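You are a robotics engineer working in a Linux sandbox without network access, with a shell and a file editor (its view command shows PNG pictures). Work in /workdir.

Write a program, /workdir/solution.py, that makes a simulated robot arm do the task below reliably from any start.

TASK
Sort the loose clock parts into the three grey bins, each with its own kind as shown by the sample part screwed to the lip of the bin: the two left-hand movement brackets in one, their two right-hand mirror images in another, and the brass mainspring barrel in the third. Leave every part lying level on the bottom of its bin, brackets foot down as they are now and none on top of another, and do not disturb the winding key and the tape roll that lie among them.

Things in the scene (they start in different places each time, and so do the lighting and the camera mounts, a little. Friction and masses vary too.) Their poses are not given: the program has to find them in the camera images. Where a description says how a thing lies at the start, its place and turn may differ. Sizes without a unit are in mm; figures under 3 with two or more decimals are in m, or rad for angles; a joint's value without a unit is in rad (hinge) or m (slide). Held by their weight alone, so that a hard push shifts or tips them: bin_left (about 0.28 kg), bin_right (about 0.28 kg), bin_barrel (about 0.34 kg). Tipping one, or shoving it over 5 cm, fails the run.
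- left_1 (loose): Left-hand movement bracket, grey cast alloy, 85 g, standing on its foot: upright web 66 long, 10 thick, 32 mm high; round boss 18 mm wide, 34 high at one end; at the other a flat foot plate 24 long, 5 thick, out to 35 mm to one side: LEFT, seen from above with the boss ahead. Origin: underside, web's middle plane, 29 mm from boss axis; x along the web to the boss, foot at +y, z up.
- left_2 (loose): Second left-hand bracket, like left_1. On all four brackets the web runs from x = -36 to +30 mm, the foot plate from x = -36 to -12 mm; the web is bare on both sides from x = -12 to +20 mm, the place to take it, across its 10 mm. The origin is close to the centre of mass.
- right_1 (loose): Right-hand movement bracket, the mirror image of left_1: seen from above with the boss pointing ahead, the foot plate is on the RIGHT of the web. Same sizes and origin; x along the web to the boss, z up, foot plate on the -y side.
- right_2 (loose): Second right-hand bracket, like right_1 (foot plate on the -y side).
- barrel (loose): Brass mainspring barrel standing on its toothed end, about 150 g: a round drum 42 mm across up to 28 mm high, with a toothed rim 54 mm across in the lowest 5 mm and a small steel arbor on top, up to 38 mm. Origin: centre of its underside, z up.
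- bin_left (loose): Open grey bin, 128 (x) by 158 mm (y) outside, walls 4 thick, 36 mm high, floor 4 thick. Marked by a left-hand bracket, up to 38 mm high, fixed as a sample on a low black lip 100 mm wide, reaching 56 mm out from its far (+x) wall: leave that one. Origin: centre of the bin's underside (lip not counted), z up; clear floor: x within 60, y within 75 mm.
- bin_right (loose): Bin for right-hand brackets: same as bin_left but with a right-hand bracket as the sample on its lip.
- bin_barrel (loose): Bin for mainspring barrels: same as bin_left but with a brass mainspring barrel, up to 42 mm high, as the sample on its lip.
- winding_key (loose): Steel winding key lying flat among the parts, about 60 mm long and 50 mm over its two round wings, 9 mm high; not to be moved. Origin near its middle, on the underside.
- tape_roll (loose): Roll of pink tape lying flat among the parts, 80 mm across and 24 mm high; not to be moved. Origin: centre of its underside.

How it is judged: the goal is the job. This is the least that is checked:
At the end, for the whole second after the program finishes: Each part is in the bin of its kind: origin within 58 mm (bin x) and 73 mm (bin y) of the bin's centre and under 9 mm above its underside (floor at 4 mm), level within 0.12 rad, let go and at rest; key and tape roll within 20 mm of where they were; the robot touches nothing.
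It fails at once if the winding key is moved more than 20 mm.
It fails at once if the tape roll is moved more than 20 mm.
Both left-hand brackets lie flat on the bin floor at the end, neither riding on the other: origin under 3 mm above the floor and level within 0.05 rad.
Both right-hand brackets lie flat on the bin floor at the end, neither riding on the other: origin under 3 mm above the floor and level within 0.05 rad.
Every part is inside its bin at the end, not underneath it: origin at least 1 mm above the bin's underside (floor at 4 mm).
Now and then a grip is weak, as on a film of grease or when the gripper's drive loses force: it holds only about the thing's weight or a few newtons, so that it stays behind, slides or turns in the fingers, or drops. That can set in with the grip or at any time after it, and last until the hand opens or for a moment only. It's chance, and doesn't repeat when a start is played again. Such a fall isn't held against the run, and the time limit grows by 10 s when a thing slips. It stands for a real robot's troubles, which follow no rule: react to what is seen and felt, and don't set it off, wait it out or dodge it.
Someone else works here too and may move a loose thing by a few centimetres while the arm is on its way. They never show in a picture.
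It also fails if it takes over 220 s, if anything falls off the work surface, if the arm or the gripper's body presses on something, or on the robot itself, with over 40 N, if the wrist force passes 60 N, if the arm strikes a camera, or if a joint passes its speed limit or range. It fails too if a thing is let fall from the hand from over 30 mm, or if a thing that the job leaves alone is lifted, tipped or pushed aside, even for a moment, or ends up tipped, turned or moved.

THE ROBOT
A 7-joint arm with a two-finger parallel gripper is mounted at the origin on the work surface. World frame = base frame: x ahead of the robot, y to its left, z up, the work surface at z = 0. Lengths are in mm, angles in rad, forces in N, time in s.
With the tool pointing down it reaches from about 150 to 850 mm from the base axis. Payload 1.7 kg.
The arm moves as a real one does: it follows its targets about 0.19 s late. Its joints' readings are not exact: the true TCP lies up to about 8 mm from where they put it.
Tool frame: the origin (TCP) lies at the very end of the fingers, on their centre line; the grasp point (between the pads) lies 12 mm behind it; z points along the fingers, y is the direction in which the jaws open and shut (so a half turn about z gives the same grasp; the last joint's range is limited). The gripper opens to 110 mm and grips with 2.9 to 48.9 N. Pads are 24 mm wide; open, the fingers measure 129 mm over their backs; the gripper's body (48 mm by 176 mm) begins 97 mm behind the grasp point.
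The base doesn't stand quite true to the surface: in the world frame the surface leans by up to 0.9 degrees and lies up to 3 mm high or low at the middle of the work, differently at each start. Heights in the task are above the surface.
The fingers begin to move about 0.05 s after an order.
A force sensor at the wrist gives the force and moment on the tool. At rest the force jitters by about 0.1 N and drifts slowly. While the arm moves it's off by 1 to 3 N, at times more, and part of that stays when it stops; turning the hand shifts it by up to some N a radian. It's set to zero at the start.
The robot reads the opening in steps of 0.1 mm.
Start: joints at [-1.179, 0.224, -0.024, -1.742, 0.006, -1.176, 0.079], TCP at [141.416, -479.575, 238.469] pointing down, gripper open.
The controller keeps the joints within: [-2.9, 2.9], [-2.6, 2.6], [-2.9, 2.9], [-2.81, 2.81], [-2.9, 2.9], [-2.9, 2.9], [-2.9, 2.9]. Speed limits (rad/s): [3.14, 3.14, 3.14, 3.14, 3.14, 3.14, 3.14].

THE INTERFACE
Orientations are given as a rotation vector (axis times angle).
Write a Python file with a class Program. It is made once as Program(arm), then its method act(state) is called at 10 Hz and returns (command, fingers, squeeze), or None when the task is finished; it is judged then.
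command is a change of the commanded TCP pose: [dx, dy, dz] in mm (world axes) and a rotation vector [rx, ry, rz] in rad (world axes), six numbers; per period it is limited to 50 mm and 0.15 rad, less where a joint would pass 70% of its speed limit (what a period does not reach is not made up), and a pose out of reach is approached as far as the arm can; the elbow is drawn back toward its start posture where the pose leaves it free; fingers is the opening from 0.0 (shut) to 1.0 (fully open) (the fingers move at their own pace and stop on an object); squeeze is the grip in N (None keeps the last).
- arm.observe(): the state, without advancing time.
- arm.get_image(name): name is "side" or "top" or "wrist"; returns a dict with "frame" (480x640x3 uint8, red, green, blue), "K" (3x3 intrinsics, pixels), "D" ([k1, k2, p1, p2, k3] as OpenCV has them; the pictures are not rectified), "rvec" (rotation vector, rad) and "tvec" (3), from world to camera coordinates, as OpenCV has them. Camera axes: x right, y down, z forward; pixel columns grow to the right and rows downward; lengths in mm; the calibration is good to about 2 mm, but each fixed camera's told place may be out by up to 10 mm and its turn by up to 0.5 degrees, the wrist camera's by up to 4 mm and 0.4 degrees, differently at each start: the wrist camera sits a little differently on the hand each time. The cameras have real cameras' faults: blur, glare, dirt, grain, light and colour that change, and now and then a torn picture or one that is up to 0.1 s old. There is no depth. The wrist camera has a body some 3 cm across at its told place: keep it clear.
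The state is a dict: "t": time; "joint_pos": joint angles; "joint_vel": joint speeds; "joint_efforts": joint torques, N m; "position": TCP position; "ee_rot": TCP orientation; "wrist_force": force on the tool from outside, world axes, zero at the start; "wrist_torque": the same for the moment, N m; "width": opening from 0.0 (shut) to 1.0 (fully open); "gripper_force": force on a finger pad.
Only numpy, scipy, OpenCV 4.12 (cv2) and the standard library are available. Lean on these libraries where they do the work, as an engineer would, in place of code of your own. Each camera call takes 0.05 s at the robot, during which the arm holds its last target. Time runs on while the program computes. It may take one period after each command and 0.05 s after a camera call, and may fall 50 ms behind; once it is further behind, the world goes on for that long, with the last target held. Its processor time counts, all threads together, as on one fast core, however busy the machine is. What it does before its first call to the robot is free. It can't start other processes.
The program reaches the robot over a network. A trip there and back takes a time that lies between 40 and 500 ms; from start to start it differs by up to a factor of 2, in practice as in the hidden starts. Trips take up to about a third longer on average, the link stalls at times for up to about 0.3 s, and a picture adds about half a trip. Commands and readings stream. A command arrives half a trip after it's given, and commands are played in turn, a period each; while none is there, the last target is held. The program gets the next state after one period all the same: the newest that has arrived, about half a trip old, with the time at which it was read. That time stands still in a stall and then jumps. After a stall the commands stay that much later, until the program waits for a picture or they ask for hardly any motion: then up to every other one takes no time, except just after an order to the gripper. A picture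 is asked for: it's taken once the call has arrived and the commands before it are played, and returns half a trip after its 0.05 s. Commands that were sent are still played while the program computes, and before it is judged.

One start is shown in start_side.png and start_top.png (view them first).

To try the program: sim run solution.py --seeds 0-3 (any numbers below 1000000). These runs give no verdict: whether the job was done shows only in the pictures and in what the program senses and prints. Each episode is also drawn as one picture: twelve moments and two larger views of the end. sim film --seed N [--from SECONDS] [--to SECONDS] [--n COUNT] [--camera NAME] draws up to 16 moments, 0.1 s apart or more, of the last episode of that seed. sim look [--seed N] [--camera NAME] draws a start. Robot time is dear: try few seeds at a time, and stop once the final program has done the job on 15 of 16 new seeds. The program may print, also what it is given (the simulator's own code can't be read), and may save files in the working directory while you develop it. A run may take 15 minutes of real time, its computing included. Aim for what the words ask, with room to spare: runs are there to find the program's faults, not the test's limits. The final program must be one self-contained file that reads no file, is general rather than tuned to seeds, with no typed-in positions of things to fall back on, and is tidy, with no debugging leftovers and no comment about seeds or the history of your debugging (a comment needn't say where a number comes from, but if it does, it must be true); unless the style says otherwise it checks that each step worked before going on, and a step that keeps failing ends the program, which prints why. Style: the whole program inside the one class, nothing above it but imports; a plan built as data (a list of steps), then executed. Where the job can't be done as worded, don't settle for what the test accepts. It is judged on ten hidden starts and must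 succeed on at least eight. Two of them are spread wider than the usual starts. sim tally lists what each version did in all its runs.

View /workdir/start_side.png

View /workdir/start_top.png

```bash
cd /workdir; ls -la; sim --help; sim run --help; sim look --help; sim film --help; nproc; python3 -c "import cv2,scipy,numpy;print(cv2.__version__,scipy.__version__,numpy.__version__)"; pip list 2>/dev/null
```

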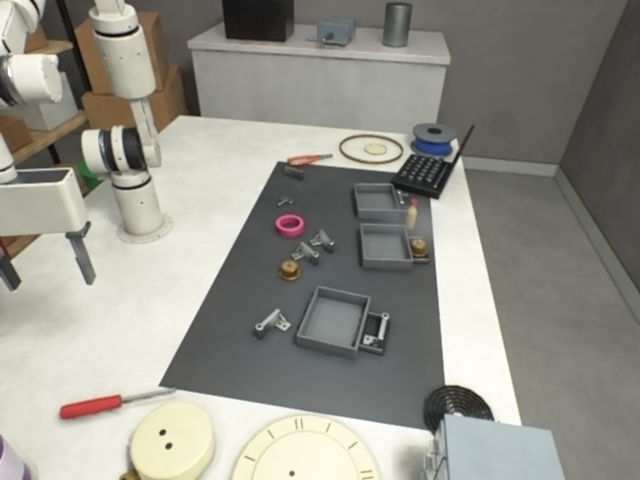

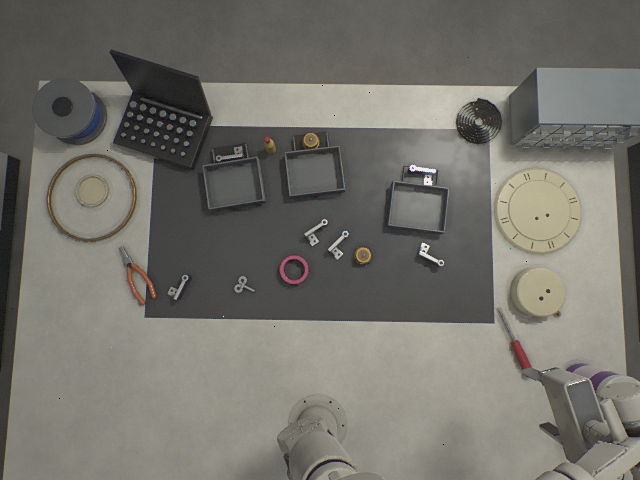

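```text
total 744
drwxr-xr-x  3 agent agent   4096 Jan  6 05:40 .
drwxr-xr-x 23 root  root    4096 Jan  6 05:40 ..
drwxr-xr-x  2 agent agent   4096 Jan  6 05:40 pics
-rw-r--r--  1 agent agent 332442 Jan  1  1970 start_side.png
-rw-r--r--  1 agent agent 411498 Jan  1  1970 start_top.png
usage: sim [-h] {run,look,film,tally} ...

positional arguments:
  {run,look,film,tally}

options:
  -h, --help            show this help message and exit
usage: sim run [-h] [--seeds SEEDS] [--film] program

positional arguments:
  program

options:
  -h, --help     show this help message and exit
  --seeds SEEDS
  --film
usage: sim look [-h] [--seed SEED] [--camera CAMERA]

options:
  -h, --help       show this help message and exit
  --seed SEED
  --camera CAMERA
usage: sim film [-h] [--seed SEED] [--from START] [--to STOP] [--n N]
                [--camera CAMERA]

options:
  -h, --help       show this help message and exit
  --seed SEED
  --from START
  --to STOP
  --n N
  --camera CAMERA
4
4.12.0 1.16.1 2.3.5
```

```bash
cd /workdir; for s in 1 2 3 4 5 6; do sim look --seed $s --camera top; done; sim look --seed 1 --camera wrist; ls pics; sim tally
```

```text
picture: /workdir/pics/look_1.png
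picture: /workdir/pics/look_2.png
picture: /workdir/pics/look_3.png
picture: /workdir/pics/look_4.png
picture: /workdir/pics/look_5.png
picture: /workdir/pics/look_6.png
picture: /workdir/pics/look_7.png
look_1.png
look_2.png
look_3.png
look_4.png
look_5.png
look_6.png
look_7.png
no runs yet
```

```bash
cd /workdir; python3 -c "
import cv2,numpy as np
I=[cv2.imread(f'pics/look_{i}.png') for i in range(1,8)]
print([i.shape for i in I])
cv2.imwrite('m.png',np.vstack([np.hstack(I[0:3]),np.hstack(I[3:6])]))"
```

View /workdir/m.png

View /workdir/pics/look_7.png

```text
[(480, 640, 3), (480, 640, 3), (480, 640, 3), (480, 640, 3), (480, 640, 3), (480, 640, 3), (480, 640, 3)]
```

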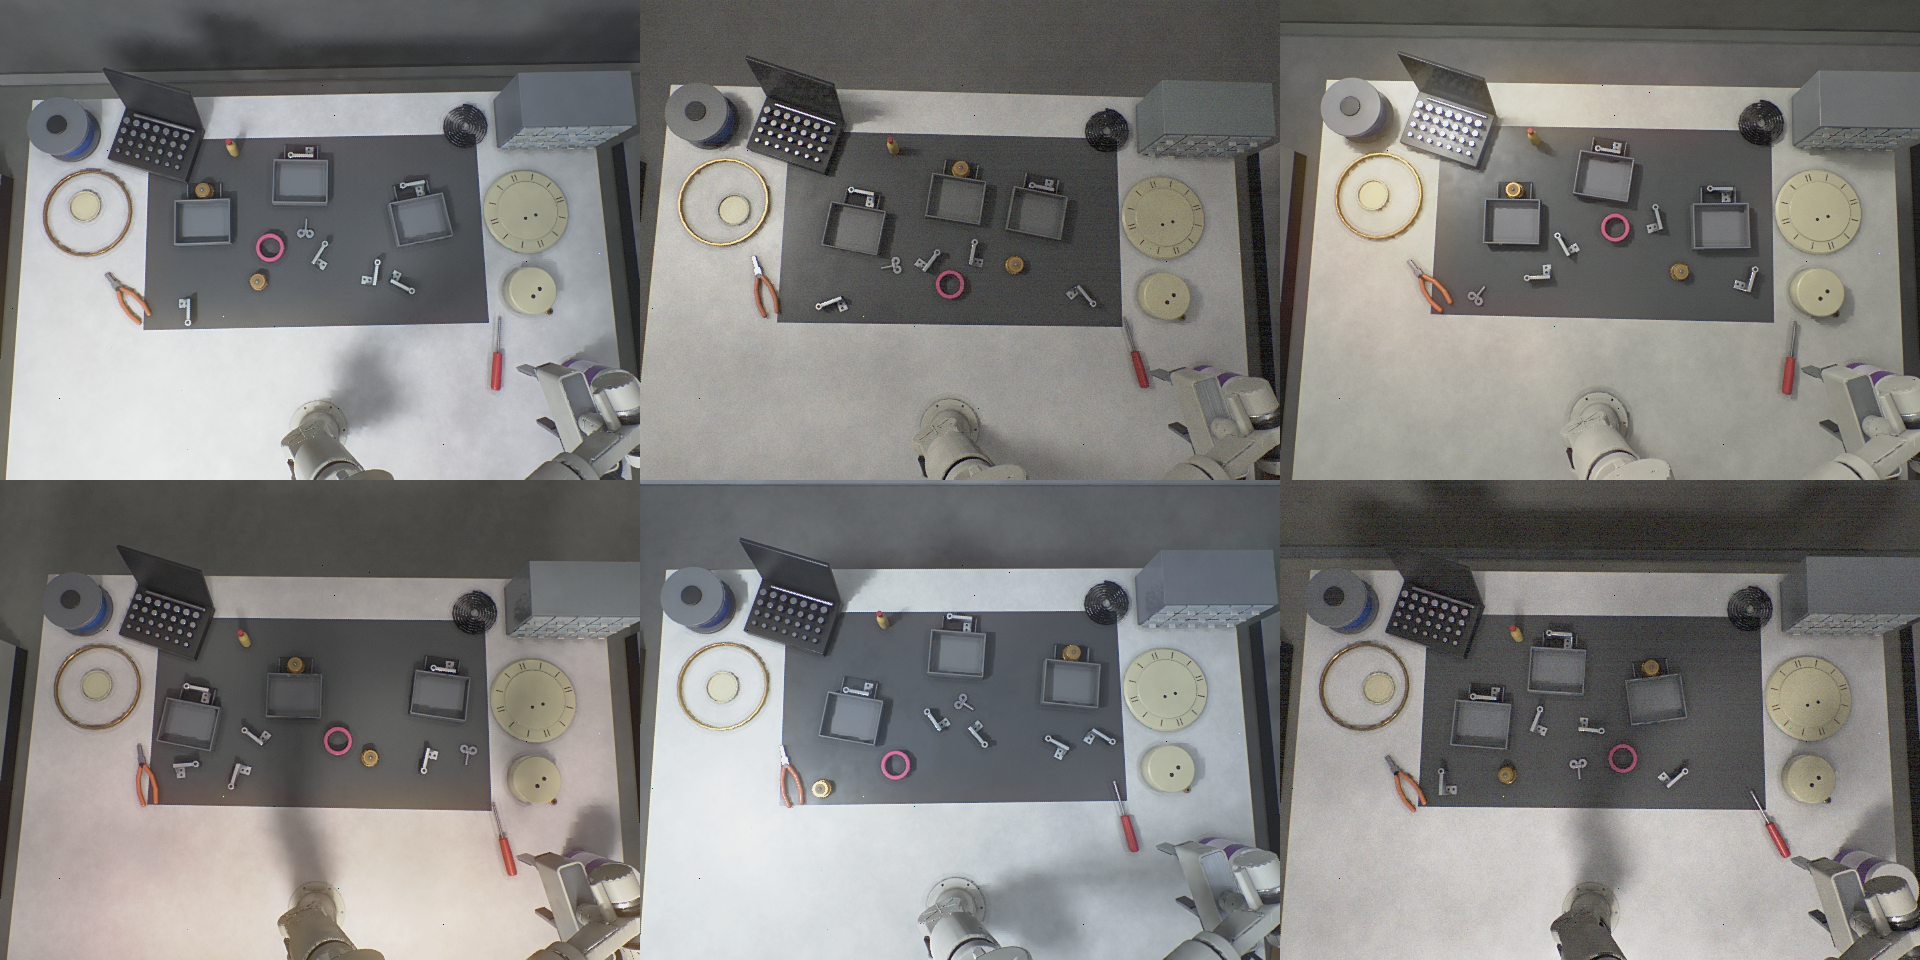

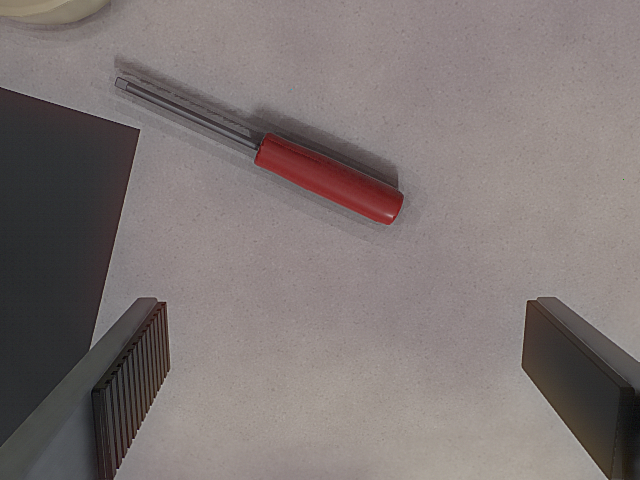

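```bash
mkdir -p /workdir/dev/data; cd /workdir; cat > dev/probe.py <<'E'
import numpy as np, cv2, pickle, time
from scipy.spatial.transform import Rotation as Rot
class Program:
    def __init__(s, arm):
        s.arm=arm; s.g=None; s.log=[]; s.im=[]; s.f=1.0
    def act(s, st):
        s.st=st
        if s.g is None:
            s.p=np.array(st['position'],float); s.R=Rot.from_rotvec(st['ee_rot']); s.g=s.run()
            print(st)
        c=next(s.g,None)
        s.log.append((dict(st),s.p.copy(),s.R.as_rotvec(),s.f))
        if c is None:
            pickle.dump((s.log,s.im),open('dev/data/probe_%d.pkl'%(int(time.time()*10)%100000),'wb'))
            return None
        return c,s.f,None
    def snap(s,n):
        im=s.arm.get_image(n); s.im.append((n,im,dict(s.arm.observe())))
    def wait(s,n):
        for i in range(n): yield np.zeros(6)
    def move(s,p,yaw):
        R=Rot.from_euler('z',yaw)*Rot.from_euler('x',np.pi)
        d=np.array(p)-s.p; r=(R*s.R.inv()).as_rotvec()
        n=int(max(np.linalg.norm(d)/20,np.linalg.norm(r)/0.08,4))+1
        u=np.diff((1-np.cos(np.linspace(0,np.pi,n+1)))/2)
        for k in u:
            s.p=s.p+d*k; s.R=Rot.from_rotvec(r*k)*s.R
            yield np.r_[d*k,r*k]
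        yield from s.wait(8)
    def run(s):
        for n in ('top','top','side','wrist'): s.snap(n)
        Rm=s.R.as_matrix(); print(Rm)
        y0=np.arctan2(Rm[1,0],Rm[0,0]); y0=round(y0/np.pi)*np.pi
        for p in [(400,-280,220),(400,0,220),(400,280,220),(330,250,110),(350,80,110),(350,-80,110),(330,-250,110),(500,-250,120),(520,0,120),(500,250,120)]:
            yield from s.move(p,y0); s.snap('wrist')
        yield from s.move((400,0,120),y0)
        for f in (0.6,0.35,0.1,0.0,1.0):
            s.f=f; yield from s.wait(12); s.snap('wrist')
        for a in (1.5,0,-1.5):
            yield from s.move((400,0,120),y0+a); s.snap('wrist')
E
sim run dev/probe.py --seeds 1; ls dev/data pics
```

```text
seed 1: ran (45.55 s)
  peaks (forces smoothed over 0.04 s; joint_speed as a share of its limit): {'wrist_N': 0.88, 'joint_speed': 0.38}
  printed:
    {'t': 0.0, 'joint_pos': array([-1.17930504,  0.22362046, -0.02386111, -1.74300128,  0.00580718,
           -1.17575655,  0.07919071]), 'joint_vel': array([-0.00049198, -0.00023754,  0.00071524,  0.00050177,  0.00020514,
            0.00053107,  0.00042641]), 'joint_efforts': array([ 1.99602600e-01, -2.08540592e+01, -5.51637794e-01,  1.04829332e+01,
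           -4.46000007e-01,  4.52823449e-02,  7.51239803e-03]), 'position': array([ 141.34837148, -479.26645387,  238.21772951]), 'ee_rot': array([-2.51574662e+00,  1.88091922e+00,  8.97640045e-04]), 'wrist_force': array([0., 0., 0.]), 'wrist_torque': array([ 0.0055828 , -0.01277318,  0.00377908]), 'gripper_force': 0.0, 'width': 1.0000543773790105}
    [[ 2.82879195e-01 -9.59155526e-01 -1.94175961e-04]
     [-9.59155275e-01 -2.82879261e-01  6.94757288e-04]
     [-7.21308644e-04 -1.02874850e-05 -9.99999740e-01]]
seed 1 drawn, picture: /workdir/pics/film_1_1.png
1 run
dev/data:
probe_41796.pkl

pics:
film_1_1.png
look_1.png
look_2.png
look_3.png
look_4.png
look_5.png
look_6.png
look_7.png
```

```bash
cd /workdir; cat > dev/v.py <<'E'
import pickle,sys,numpy as np,cv2,glob
from scipy.spatial.transform import Rotation as Rot
np.set_printoptions(precision=3,suppress=True,linewidth=160)
log,im=pickle.load(open(glob.glob('dev/data/probe*')[0],'rb'))
for n,i,st in im:
    R=Rot.from_rotvec(np.ravel(i['rvec'])).as_matrix(); C=-R.T@np.ravel(i['tvec'])
    T=Rot.from_rotvec(st['ee_rot']).as_matrix()
    print(n,round(st['t'],2),st['position'],C,T.T@(C-st['position']),Rot.from_matrix(T.T@R.T).as_rotvec(),st['joint_pos'])
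for k in (0,2,3): print(im[k][1]['K'],im[k][1]['D'],im[k][1].keys())
print(T.T@R.T)
W=[i['frame'][...,::-1] for n,i,st in im[4:]]
cv2.imwrite('m.png',np.vstack([np.hstack(W[k:k+3]) for k in (0,3,6)]))
cv2.imwrite('m2.png',np.vstack([np.hstack(W[k:k+3]) for k in (9,12,15)]))
for st,p,r,f in log[:110]: print(round(st['t'],2),st['position'],p,st['wrist_force'])
for st,p,r,f in log[250:340]: print(round(st['t'],2),f,st['width'],st['gripper_force'])
E
python3 dev/v.py
```

View /workdir/m.png

View /workdir/m2.png

```text
top 0.28 [ 141.361 -479.277  238.243] [ 386.782   -4.145 1190.242] [-386.933 -369.821 -951.734] [0.111 0.013 0.307] [-1.179  0.224 -0.024 -1.743  0.006 -1.176  0.079]
top 0.66 [ 141.346 -479.257  238.217] [ 386.782   -4.145 1190.242] [-386.974 -369.827 -951.736] [0.111 0.013 0.307] [-1.179  0.224 -0.024 -1.743  0.006 -1.176  0.079]
side 1.03 [ 141.355 -479.262  238.22 ] [ 657.15  -901.063  735.709] [ 550.106 -375.419 -497.896] [ 0.724 -0.66  -1.284] [-1.179  0.224 -0.024 -1.743  0.006 -1.176  0.079]
wrist 1.41 [ 141.368 -479.278  238.229] [ 174.39  -542.226  416.211] [  69.593  -13.871 -178.03 ] [-0.19  -0.191  1.563] [-1.179  0.224 -0.024 -1.743  0.006 -1.176  0.079]
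wrist 4.3 [ 400.069 -280.364  220.254] [ 469.509 -266.475  398.325] [  69.569  -13.855 -178.022] [-0.191 -0.191  1.563] [-0.677  0.187  0.178 -1.832 -0.036 -1.125 -0.487]
wrist 6.99 [400.134  -0.314 220.218] [469.551  13.499 398.289] [  69.573  -13.859 -178.007] [-0.19  -0.191  1.563] [-0.069  0.013  0.179 -2.03  -0.003 -1.097  0.111]
wrist 9.57 [400.108 279.597 220.247] [469.596 293.455 398.357] [  69.625  -13.836 -178.058] [-0.19  -0.191  1.563] [ 0.498  0.179  0.231 -1.842 -0.046 -1.125  0.746]
wrist 11.46 [329.914 249.499 110.159] [399.253 263.253 287.986] [  69.41   -13.699 -177.804] [-0.191 -0.191  1.563] [ 0.67   0.199  0.091 -2.132 -0.026 -0.811  0.777]
wrist 13.55 [350.064  79.54  110.253] [419.548  93.631 288.334] [  69.599  -14.119 -178.033] [-0.19  -0.191  1.563] [ 0.441  0.132 -0.107 -2.224  0.019 -0.786  0.322]
wrist 15.62 [350.397 -80.285 110.31 ] [420.178 -66.339 288.457] [  69.963  -13.926 -178.076] [-0.19  -0.191  1.563] [ 0.093  0.153 -0.216 -2.205  0.046 -0.786 -0.153]
wrist 17.72 [ 330.082 -250.199  110.316] [ 399.917 -236.394  288.476] [  69.908  -13.845 -178.128] [-0.19  -0.19   1.563] [-0.351  0.258 -0.224 -2.075  0.079 -0.816 -0.622]
wrist 19.81 [ 500.578 -250.515  120.341] [ 569.88  -236.551  297.946] [  69.487  -13.934 -177.535] [-0.191 -0.192  1.563] [-0.339  0.461 -0.066 -1.725  0.036 -0.956 -0.419]
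wrist 22.3 [520.121  -0.371 120.241] [589.606  13.529 298.361] [  69.635  -13.855 -178.065] [-0.19  -0.19   1.563] [ 0.082  0.381 -0.001 -1.844  0.    -0.916  0.081]
wrist 24.78 [500.075 249.649 120.252] [569.584 263.474 298.337] [  69.635  -13.8   -178.038] [-0.19  -0.191  1.563] [ 0.498  0.438  0.054 -1.751 -0.029 -0.953  0.564]
wrist 28.57 [400.094  -0.309 120.257] [469.563  13.592 298.329] [  69.608  -13.895 -178.018] [-0.19  -0.191  1.563] [ 0.2    0.191 -0.106 -2.12   0.027 -0.832  0.078]
wrist 30.15 [400.077  -0.302 120.251] [469.557  13.591 298.326] [  69.609  -13.884 -178.025] [-0.19  -0.191  1.563] [ 0.196  0.19  -0.101 -2.12   0.026 -0.832  0.08 ]
wrist 31.72 [400.075  -0.32  120.247] [469.553  13.591 298.324] [  69.6    -13.897 -178.032] [-0.19  -0.191  1.563] [ 0.193  0.19  -0.098 -2.121  0.025 -0.832  0.08 ]
wrist 33.31 [400.053  -0.299 120.242] [469.551  13.591 298.323] [  69.612  -13.879 -178.038] [-0.19  -0.191  1.563] [ 0.192  0.189 -0.096 -2.121  0.024 -0.832  0.081]
wrist 34.89 [400.042  -0.334 120.227] [469.548  13.593 298.321] [  69.608  -13.897 -178.056] [-0.19  -0.191  1.563] [ 0.191  0.189 -0.095 -2.121  0.024 -0.832  0.081]
wrist 37.98 [400.043  -0.326 120.241] [391.051  70.005 298.307] [  69.631  -13.943 -178.022] [-0.19  -0.191  1.563] [ 0.098  0.172  0.008 -2.138 -0.001 -0.832 -1.394]
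wrist 41.06 [400.104  -0.319 120.261] [469.644  13.561 298.348] [  69.662  -13.886 -178.038] [-0.19  -0.191  1.563] [ 0.256  0.203 -0.168 -2.109  0.045 -0.832  0.061]
wrist 44.13 [399.85   -0.301 120.26 ] [418.8   -68.642 298.336] [  69.619  -13.935 -178.044] [-0.19  -0.191  1.563] [ 0.33   0.221 -0.251 -2.094  0.073 -0.835  1.536]
[[413.6   0.  319.5]
 [  0.  413.6 239.5]
 [  0.    0.    1. ]] [-0.  0.  0.  0.  0.] dict_keys(['frame', 'K', 'D', 'rvec', 'tvec'])
[[423.28   0.   319.5 ]
 [  0.   423.28 239.5 ]
 [  0.     0.     1.  ]] [-0.05  0.06  0.    0.    0.  ] dict_keys(['frame', 'K', 'D', 'rvec', 'tvec'])
[[608.6   0.  311.6]
 [  0.  608.6 243. ]
 [  0.    0.    1. ]] [0.016 0.    0.    0.    0.   ] dict_keys(['frame', 'K', 'D', 'rvec', 'tvec'])
[[-0.001 -0.971 -0.24 ]
 [ 1.    -0.001 -0.   ]
 [ 0.    -0.24   0.971]]
0.0 [ 141.348 -479.266  238.218] [ 143.55  -477.57   238.063] [0. 0. 0.]
1.51 [ 141.333 -479.282  238.255] [ 150.081 -472.538  237.603] [-0.005  0.046  0.18 ]
1.61 [ 141.363 -479.275  238.251] [ 160.719 -464.343  236.853] [-0.07  -0.098 -0.127]
1.71 [ 141.301 -479.266  238.233] [ 175.101 -453.263  235.84 ] [ 0.022 -0.029 -0.158]
1.81 [ 141.567 -479.123  238.545] [ 192.738 -439.676  234.598] [-0.429  0.062  0.226]
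1.91 [ 144.171 -477.099  238.397] [ 213.029 -424.044  233.169] [-0.027 -0.071  0.494]
2.01 [ 150.681 -472.246  237.807] [ 235.282 -406.899  231.602] [-0.202 -0.433 -0.392]
2.11 [ 161.121 -464.41   237.015] [ 258.742 -388.826  229.949] [-0.752  0.315 -0.268]
2.21 [ 175.134 -453.909  236.115] [ 282.607 -370.44   228.268] [ 0.565  0.983 -0.469]
2.31 [ 192.237 -441.016  235.033] [ 306.066 -352.367  226.616] [0.83 0.15 0.79]
2.41 [ 211.857 -426.117  233.7  ] [ 328.32  -335.223  225.049] [ 0.233 -0.545  0.613]
2.51 [ 233.491 -409.613  232.245] [ 348.61  -319.591  223.62 ] [-0.049  1.337  0.619]
2.61 [ 256.391 -392.103  230.683] [ 366.247 -306.003  222.377] [0.095 0.876 1.27 ]
2.71 [ 279.735 -374.125  229.058] [ 380.629 -294.923  221.364] [ 0.651 -0.776  0.536]
2.81 [ 302.783 -356.294  227.451] [ 391.267 -286.728  220.615] [0.18  0.604 1.006]
2.91 [ 324.752 -339.219  226.577] [ 397.798 -281.696  220.155] [ 0.307  0.615 -0.062]
3.01 [ 344.272 -322.986  224.877] [ 400. -280.  220.] [-0.301  1.399 -0.29 ]
3.11 [ 361.533 -308.83   223.279] [ 400. -280.  220.] [ 1.057  0.66  -0.32 ]
3.21 [ 376.161 -297.36   222.303] [ 400. -280.  220.] [ 1.59   1.294 -1.562]
3.31 [ 387.235 -289.1    221.509] [ 400. -280.  220.] [ 0.502  2.158 -0.3  ]
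3.41 [ 394.575 -283.826  220.868] [ 400. -280.  220.] [1.091 1.179 0.197]
3.51 [ 398.43  -281.011  220.472] [ 400. -280.  220.] [ 0.265  1.719 -0.077]
3.61 [ 399.209 -280.847  220.334] [ 400. -280.  220.] [ 0.464  1.578 -0.2  ]
3.71 [ 399.444 -280.922  220.325] [ 400. -280.  220.] [ 0.534  1.504 -0.341]
3.8 [ 399.649 -280.721  220.29 ] [ 400. -280.  220.] [ 0.6    1.463 -0.178]
3.91 [ 399.838 -280.595  220.279] [ 400.    -276.941  220.   ] [0.247 1.49  0.09 ]
4.39 [ 400.127 -280.318  220.246] [ 400.    -267.896  220.   ] [ 0.231  1.454 -0.132]
4.5 [ 400.124 -280.293  220.231] [ 400.    -253.262  220.   ] [0.411 1.622 0.159]
4.6 [ 400.106 -280.314  220.251] [ 400.    -233.678  220.   ] [ 0.481  1.401 -0.28 ]
4.7 [ 400.346 -279.652  220.256] [ 400. -210.  220.] [ 0.178  0.927 -0.307]
4.8 [ 400.705 -276.07   220.052] [ 400.    -183.262  220.   ] [0.588 0.917 0.276]
4.9 [ 400.441 -267.161  219.841] [ 400.    -154.634  220.   ] [0.246 0.811 0.066]
4.99 [ 400.41  -254.396  219.976] [ 400.    -125.366  220.   ] [0.105 0.552 0.552]
5.1 [ 399.993 -235.027  220.244] [400.    -96.738 220.   ] [ 0.324  1.299 -0.24 ]
5.2 [ 400.117 -212.618  220.408] [400. -70. 220.] [0.094 1.045 0.119]
5.3 [ 400.449 -186.837  220.518] [400.    -46.322 220.   ] [0.162 0.448 0.304]
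5.4 [ 400.686 -159.079  220.6  ] [400.    -26.738 220.   ] [-0.004  0.563 -0.738]
5.5 [ 400.827 -130.575  220.654] [400.    -12.104 220.   ] [0.304 0.698 0.118]
5.6 [ 400.842 -102.541  220.667] [400.     -3.059 220.   ] [ 0.488  2.161 -0.512]
5.7 [400.764 -76.163 220.701] [400.   0. 220.] [ 0.053  1.297 -0.677]
5.8 [400.61  -52.597 220.68 ] [400.   0. 220.] [ 0.654  1.77  -0.211]
5.9 [400.351 -32.856 220.634] [400.   0. 220.] [-0.066  2.137 -0.152]
6.0 [400.126 -17.758 220.605] [400.   0. 220.] [-0.368  1.051  0.388]
6.1 [400.075  -7.534 220.567] [400.   0. 220.] [0.364 2.126 0.178]
6.2 [399.713  -2.436 220.551] [400.   0. 220.] [0.212 2.004 0.198]
6.3 [399.146  -1.095 220.217] [400.   0. 220.] [ 0.37   1.322 -0.208]
6.4 [399.372  -0.597 220.145] [400.   0. 220.] [0.267 1.447 0.115]
6.5 [399.72   -0.527 220.182] [400.   0. 220.] [ 0.357  1.254 -0.029]
6.59 [399.886  -0.472 220.164] [400.     3.51 220.  ] [ 0.417  1.347 -0.109]
7.09 [400.191  -0.227 220.24 ] [400.     13.864 220.   ] [0.439 1.351 0.002]
7.19 [400.166  -0.247 220.227] [400.     30.544 220.   ] [0.083 1.388 0.14 ]
7.29 [400.179  -0.258 220.25 ] [400.     52.711 220.   ] [0.442 1.035 0.06 ]
7.39 [400.195   0.868 220.249] [400.     79.256 220.   ] [ 0.223  0.615 -0.009]
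7.49 [400.22    5.596 220.239] [400.    108.847 220.   ] [0.53  0.776 0.305]
7.59 [400.216  15.203 220.222] [400. 140. 220.] [ 0.05   0.472 -0.292]
7.69 [400.444  31.181 220.245] [400.    171.153 220.   ] [ 0.139 -0.047  0.069]
7.78 [400.721  50.462 220.283] [400.    200.744 220.   ] [ 0.078 -0.162  0.651]
7.89 [401.109  77.804 220.346] [400.    227.289 220.   ] [ 0.324  1.26  -0.349]
7.99 [401.4   106.294 220.425] [400.    249.456 220.   ] [-0.078  1.537  1.184]
8.09 [401.595 136.397 220.468] [400.    266.136 220.   ] [0.111 1.54  0.012]
8.19 [401.651 166.694 220.497] [400.   276.49 220.  ] [ 0.261  2.45  -0.725]
8.29 [401.518 195.703 220.448] [400. 280. 220.] [-0.553  2.128  0.809]
8.39 [401.283 221.896 220.405] [400. 280. 220.] [0.479 1.383 0.478]
8.49 [400.959 243.997 220.324] [400. 280. 220.] [ 0.888  2.162 -0.675]
8.59 [400.577 260.86  220.198] [400. 280. 220.] [ 0.352  2.092 -0.372]
8.69 [399.821 272.429 220.108] [400. 280. 220.] [ 0.212  1.867 -0.464]
8.79 [399.744 277.153 220.123] [400. 280. 220.] [ 0.602  1.78  -0.097]
8.89 [400.098 278.266 220.251] [400. 280. 220.] [ 0.409  1.066 -0.04 ]
8.99 [400.451 278.549 220.384] [400. 280. 220.] [ 0.404  1.396 -0.066]
9.09 [400.345 278.953 220.395] [400. 280. 220.] [ 0.32   1.258 -0.078]
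9.19 [400.293 279.247 220.375] [396.534 278.515 214.553] [0.446 1.246 0.114]
9.68 [400.052 279.699 220.248] [386.822 274.352 199.292] [0.545 1.449 0.051]
9.78 [400.024 279.714 220.233] [372.788 268.338 177.239] [0.341 1.391 0.172]
9.87 [400.027 279.693 220.251] [357.212 261.662 152.761] [0.51  1.145 0.001]
9.97 [399.511 279.718 218.815] [343.178 255.648 130.708] [0.707 1.642 0.572]
10.07 [395.147 277.874 210.811] [333.466 251.485 115.447] [1.572 1.573 0.971]
10.18 [385.833 273.883 195.881] [330. 250. 110.] [0.842 2.063 1.254]
10.28 [373.219 268.619 175.944] [330. 250. 110.] [1.037 0.371 0.807]
10.38 [359.062 262.534 154.503] [330. 250. 110.] [0.831 1.229 0.094]
10.47 [345.992 256.767 134.985] [330. 250. 110.] [ 0.746  0.857 -0.736]
10.57 [336.579 252.389 121.132] [330. 250. 110.] [-0.045  1.271 -1.053]
10.68 [332.215 250.49  114.369] [330. 250. 110.] [-0.124  1.016 -0.328]
10.78 [331.258 250.334 112.14 ] [330. 250. 110.] [ 0.318  1.492 -0.132]
10.88 [330.906 250.246 111.28 ] [330. 250. 110.] [0.461 1.494 0.081]
10.97 [330.538 249.963 110.778] [330. 250. 110.] [0.709 1.372 0.449]
11.07 [330.046 249.572 110.327] [330.603 244.874 110.   ] [0.435 1.388 0.271]
11.56 [329.98  249.627 110.174] [332.34  230.114 110.   ] [0.625 1.338 0.07 ]
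11.66 [330.028 249.689 110.215] [335.  207.5 110. ] [0.653 1.293 0.19 ]
11.76 [330.059 249.625 110.232] [338.264 179.76  110.   ] [0.628 1.502 0.102]
11.86 [330.732 248.348 110.234] [341.736 150.24  110.   ] [0.185 2.035 0.32 ]
11.96 [331.613 241.286 110.063] [345.  122.5 110. ] [0.761 2.064 0.455]
12.06 [333.254 226.066 109.993] [347.66   99.886 110.   ] [ 0.616  2.189 -0.032]
12.16 [336.056 205.635 110.108] [349.397  85.126 110.   ] [ 0.556  2.404 -0.434]
12.26 [339.428 180.231 110.198] [350.  80. 110.] [0.444 2.874 0.148]
12.36 [342.858 152.72  110.251] [350.  80. 110.] [ 0.752  1.319 -0.153]
12.46 [345.892 126.644 110.299] [350.  80. 110.] [0.429 1.297 0.483]
12.56 [348.114 105.211 110.28 ] [350.  80. 110.] [0.979 0.737 0.37 ]
12.66 [349.353  90.994 110.236] [350.  80. 110.] [0.389 0.622 0.53 ]
12.76 [349.93   84.03  110.206] [350.  80. 110.] [0.124 1.035 0.554]
12.86 [350.086  81.622 110.213] [350.  80. 110.] [ 0.314  1.378 -0.018]
12.96 [350.119  80.799 110.236] [350.  80. 110.] [0.558 1.52  0.174]
13.05 [350.063  80.396 110.219] [350.  80. 110.] [0.29  1.446 0.191]
13.16 [350.062  80.128 110.247] [350.     75.175 110.   ] [0.273 1.4   0.019]
13.65 [350.085  79.49  110.273] [350.     61.284 110.   ] [0.621 1.575 0.099]
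13.75 [350.085  79.502 110.282] [350.  40. 110.] [0.449 1.487 0.166]
13.85 [350.057  79.457 110.269] [350.     13.892 110.   ] [ 0.478  1.638 -0.123]
13.95 [350.152  78.273 110.258] [350.    -13.892 110.   ] [0.228 2.175 0.013]
14.04 [350.199  72.638 110.219] [350. -40. 110.] [0.577 1.864 0.488]
14.15 [350.389  58.275 110.227] [350.    -61.284 110.   ] [1.211 2.085 0.337]
14.25 [350.704  38.479 110.263] [350.    -75.175 110.   ] [0.326 1.314 1.363]
31.05 0.1 0.09990937103498279 0.0
31.15 0.1 0.09990937103498279 0.0
31.25 0.1 0.09990937103498279 0.0
31.35 0.0 0.09990937103498279 0.0
31.82 0.0 0.09990937103498279 0.0
31.93 0.0 0.09990937103498279 0.0
32.02 0.0 0.08357803153887983 0.0
32.12 0.0 0.012488671379372849 0.0
32.23 0.0 0.0038426681167301074 0.0
32.33 0.0 0.0038426681167301074 0.0
32.42 0.0 0.0038426681167301074 0.0
32.52 0.0 0.0038426681167301074 0.0
32.62 0.0 0.0038426681167301074 0.0
32.73 0.0 0.0038426681167301074 0.0
32.83 0.0 0.0038426681167301074 0.0
32.92 1.0 0.0038426681167301074 0.0
33.41 1.0 0.0038426681167301074 0.0
33.5 1.0 0.0038426681167301074 0.0
33.61 1.0 0.02113467464201559 0.0
33.71 1.0 0.1392967192314664 0.0
33.81 1.0 0.2814754395504803 0.0
33.91 1.0 0.42749682798622446 0.0
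34.01 1.0 0.5725575493927859 0.0
34.1 1.0 0.7070509334783397 0.0
34.21 1.0 0.8646003262642741 0.0
34.3 1.0 0.9741163675910821 0.0
34.41 1.0 0.9971723762914628 0.0
34.51 1.0 1.0000543773790105 0.0
34.99 1.0 1.0000543773790105 0.0
35.09 1.0 1.0000543773790105 0.0
35.18 1.0 1.0000543773790105 0.0
35.29 1.0 1.0000543773790105 0.0
35.39 1.0 1.0000543773790105 0.0
35.49 1.0 1.0000543773790105 0.0
35.59 1.0 1.0000543773790105 0.0
35.69 1.0 1.0000543773790105 0.0
35.79 1.0 1.0000543773790105 0.0
35.89 1.0 1.0000543773790105 0.0
35.99 1.0 1.0000543773790105 0.0
36.09 1.0 1.0000543773790105 0.0
36.19 1.0 1.0000543773790105 0.0
36.29 1.0 1.0000543773790105 0.0
36.39 1.0 1.0000543773790105 0.0
36.49 1.0 1.0000543773790105 0.0
36.59 1.0 1.0000543773790105 0.0
36.69 1.0 1.0000543773790105 0.0
36.79 1.0 1.0000543773790105 0.0
36.89 1.0 1.0000543773790105 0.0
36.98 1.0 1.0000543773790105 0.0
37.09 1.0 1.0000543773790105 0.0
37.19 1.0 1.0000543773790105 0.0
37.29 1.0 1.0000543773790105 0.0
37.38 1.0 1.0000543773790105 0.0
37.49 1.0 1.0000543773790105 0.0
37.59 1.0 1.0000543773790105 0.0
38.08 1.0 1.0000543773790105 0.0
38.17 1.0 1.0000543773790105 0.0
38.27 1.0 1.0000543773790105 0.0
38.38 1.0 1.0000543773790105 0.0
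38.48 1.0 1.0000543773790105 0.0
38.57 1.0 1.0000543773790105 0.0
38.67 1.0 1.0000543773790105 0.0
38.77 1.0 1.0000543773790105 0.0
38.88 1.0 1.0000543773790105 0.0
38.98 1.0 1.0000543773790105 0.0
39.08 1.0 1.0000543773790105 0.0
39.17 1.0 1.0000543773790105 0.0
39.27 1.0 1.0000543773790105 0.0
39.38 1.0 1.0000543773790105 0.0
39.48 1.0 1.0000543773790105 0.0
39.58 1.0 1.0000543773790105 0.0
39.67 1.0 1.0000543773790105 0.0
39.77 1.0 1.0000543773790105 0.0
39.88 1.0 1.0000543773790105 0.0
39.97 1.0 1.0000543773790105 0.0
40.08 1.0 1.0000543773790105 0.0
40.17 1.0 1.0000543773790105 0.0
40.27 1.0 1.0000543773790105 0.0
40.38 1.0 1.0000543773790105 0.0
40.48 1.0 1.0000543773790105 0.0
40.58 1.0 1.0000543773790105 0.0
40.67 1.0 1.0000543773790105 0.0
41.16 1.0 1.0000543773790105 0.0
41.26 1.0 1.0000543773790105 0.0
41.36 1.0 1.0000543773790105 0.0
41.46 1.0 1.0000543773790105 0.0
41.56 1.0 1.0000543773790105 0.0
41.66 1.0 1.0000543773790105 0.0
41.76 1.0 1.0000543773790105 0.0
41.86 1.0 1.0000543773790105 0.0
```

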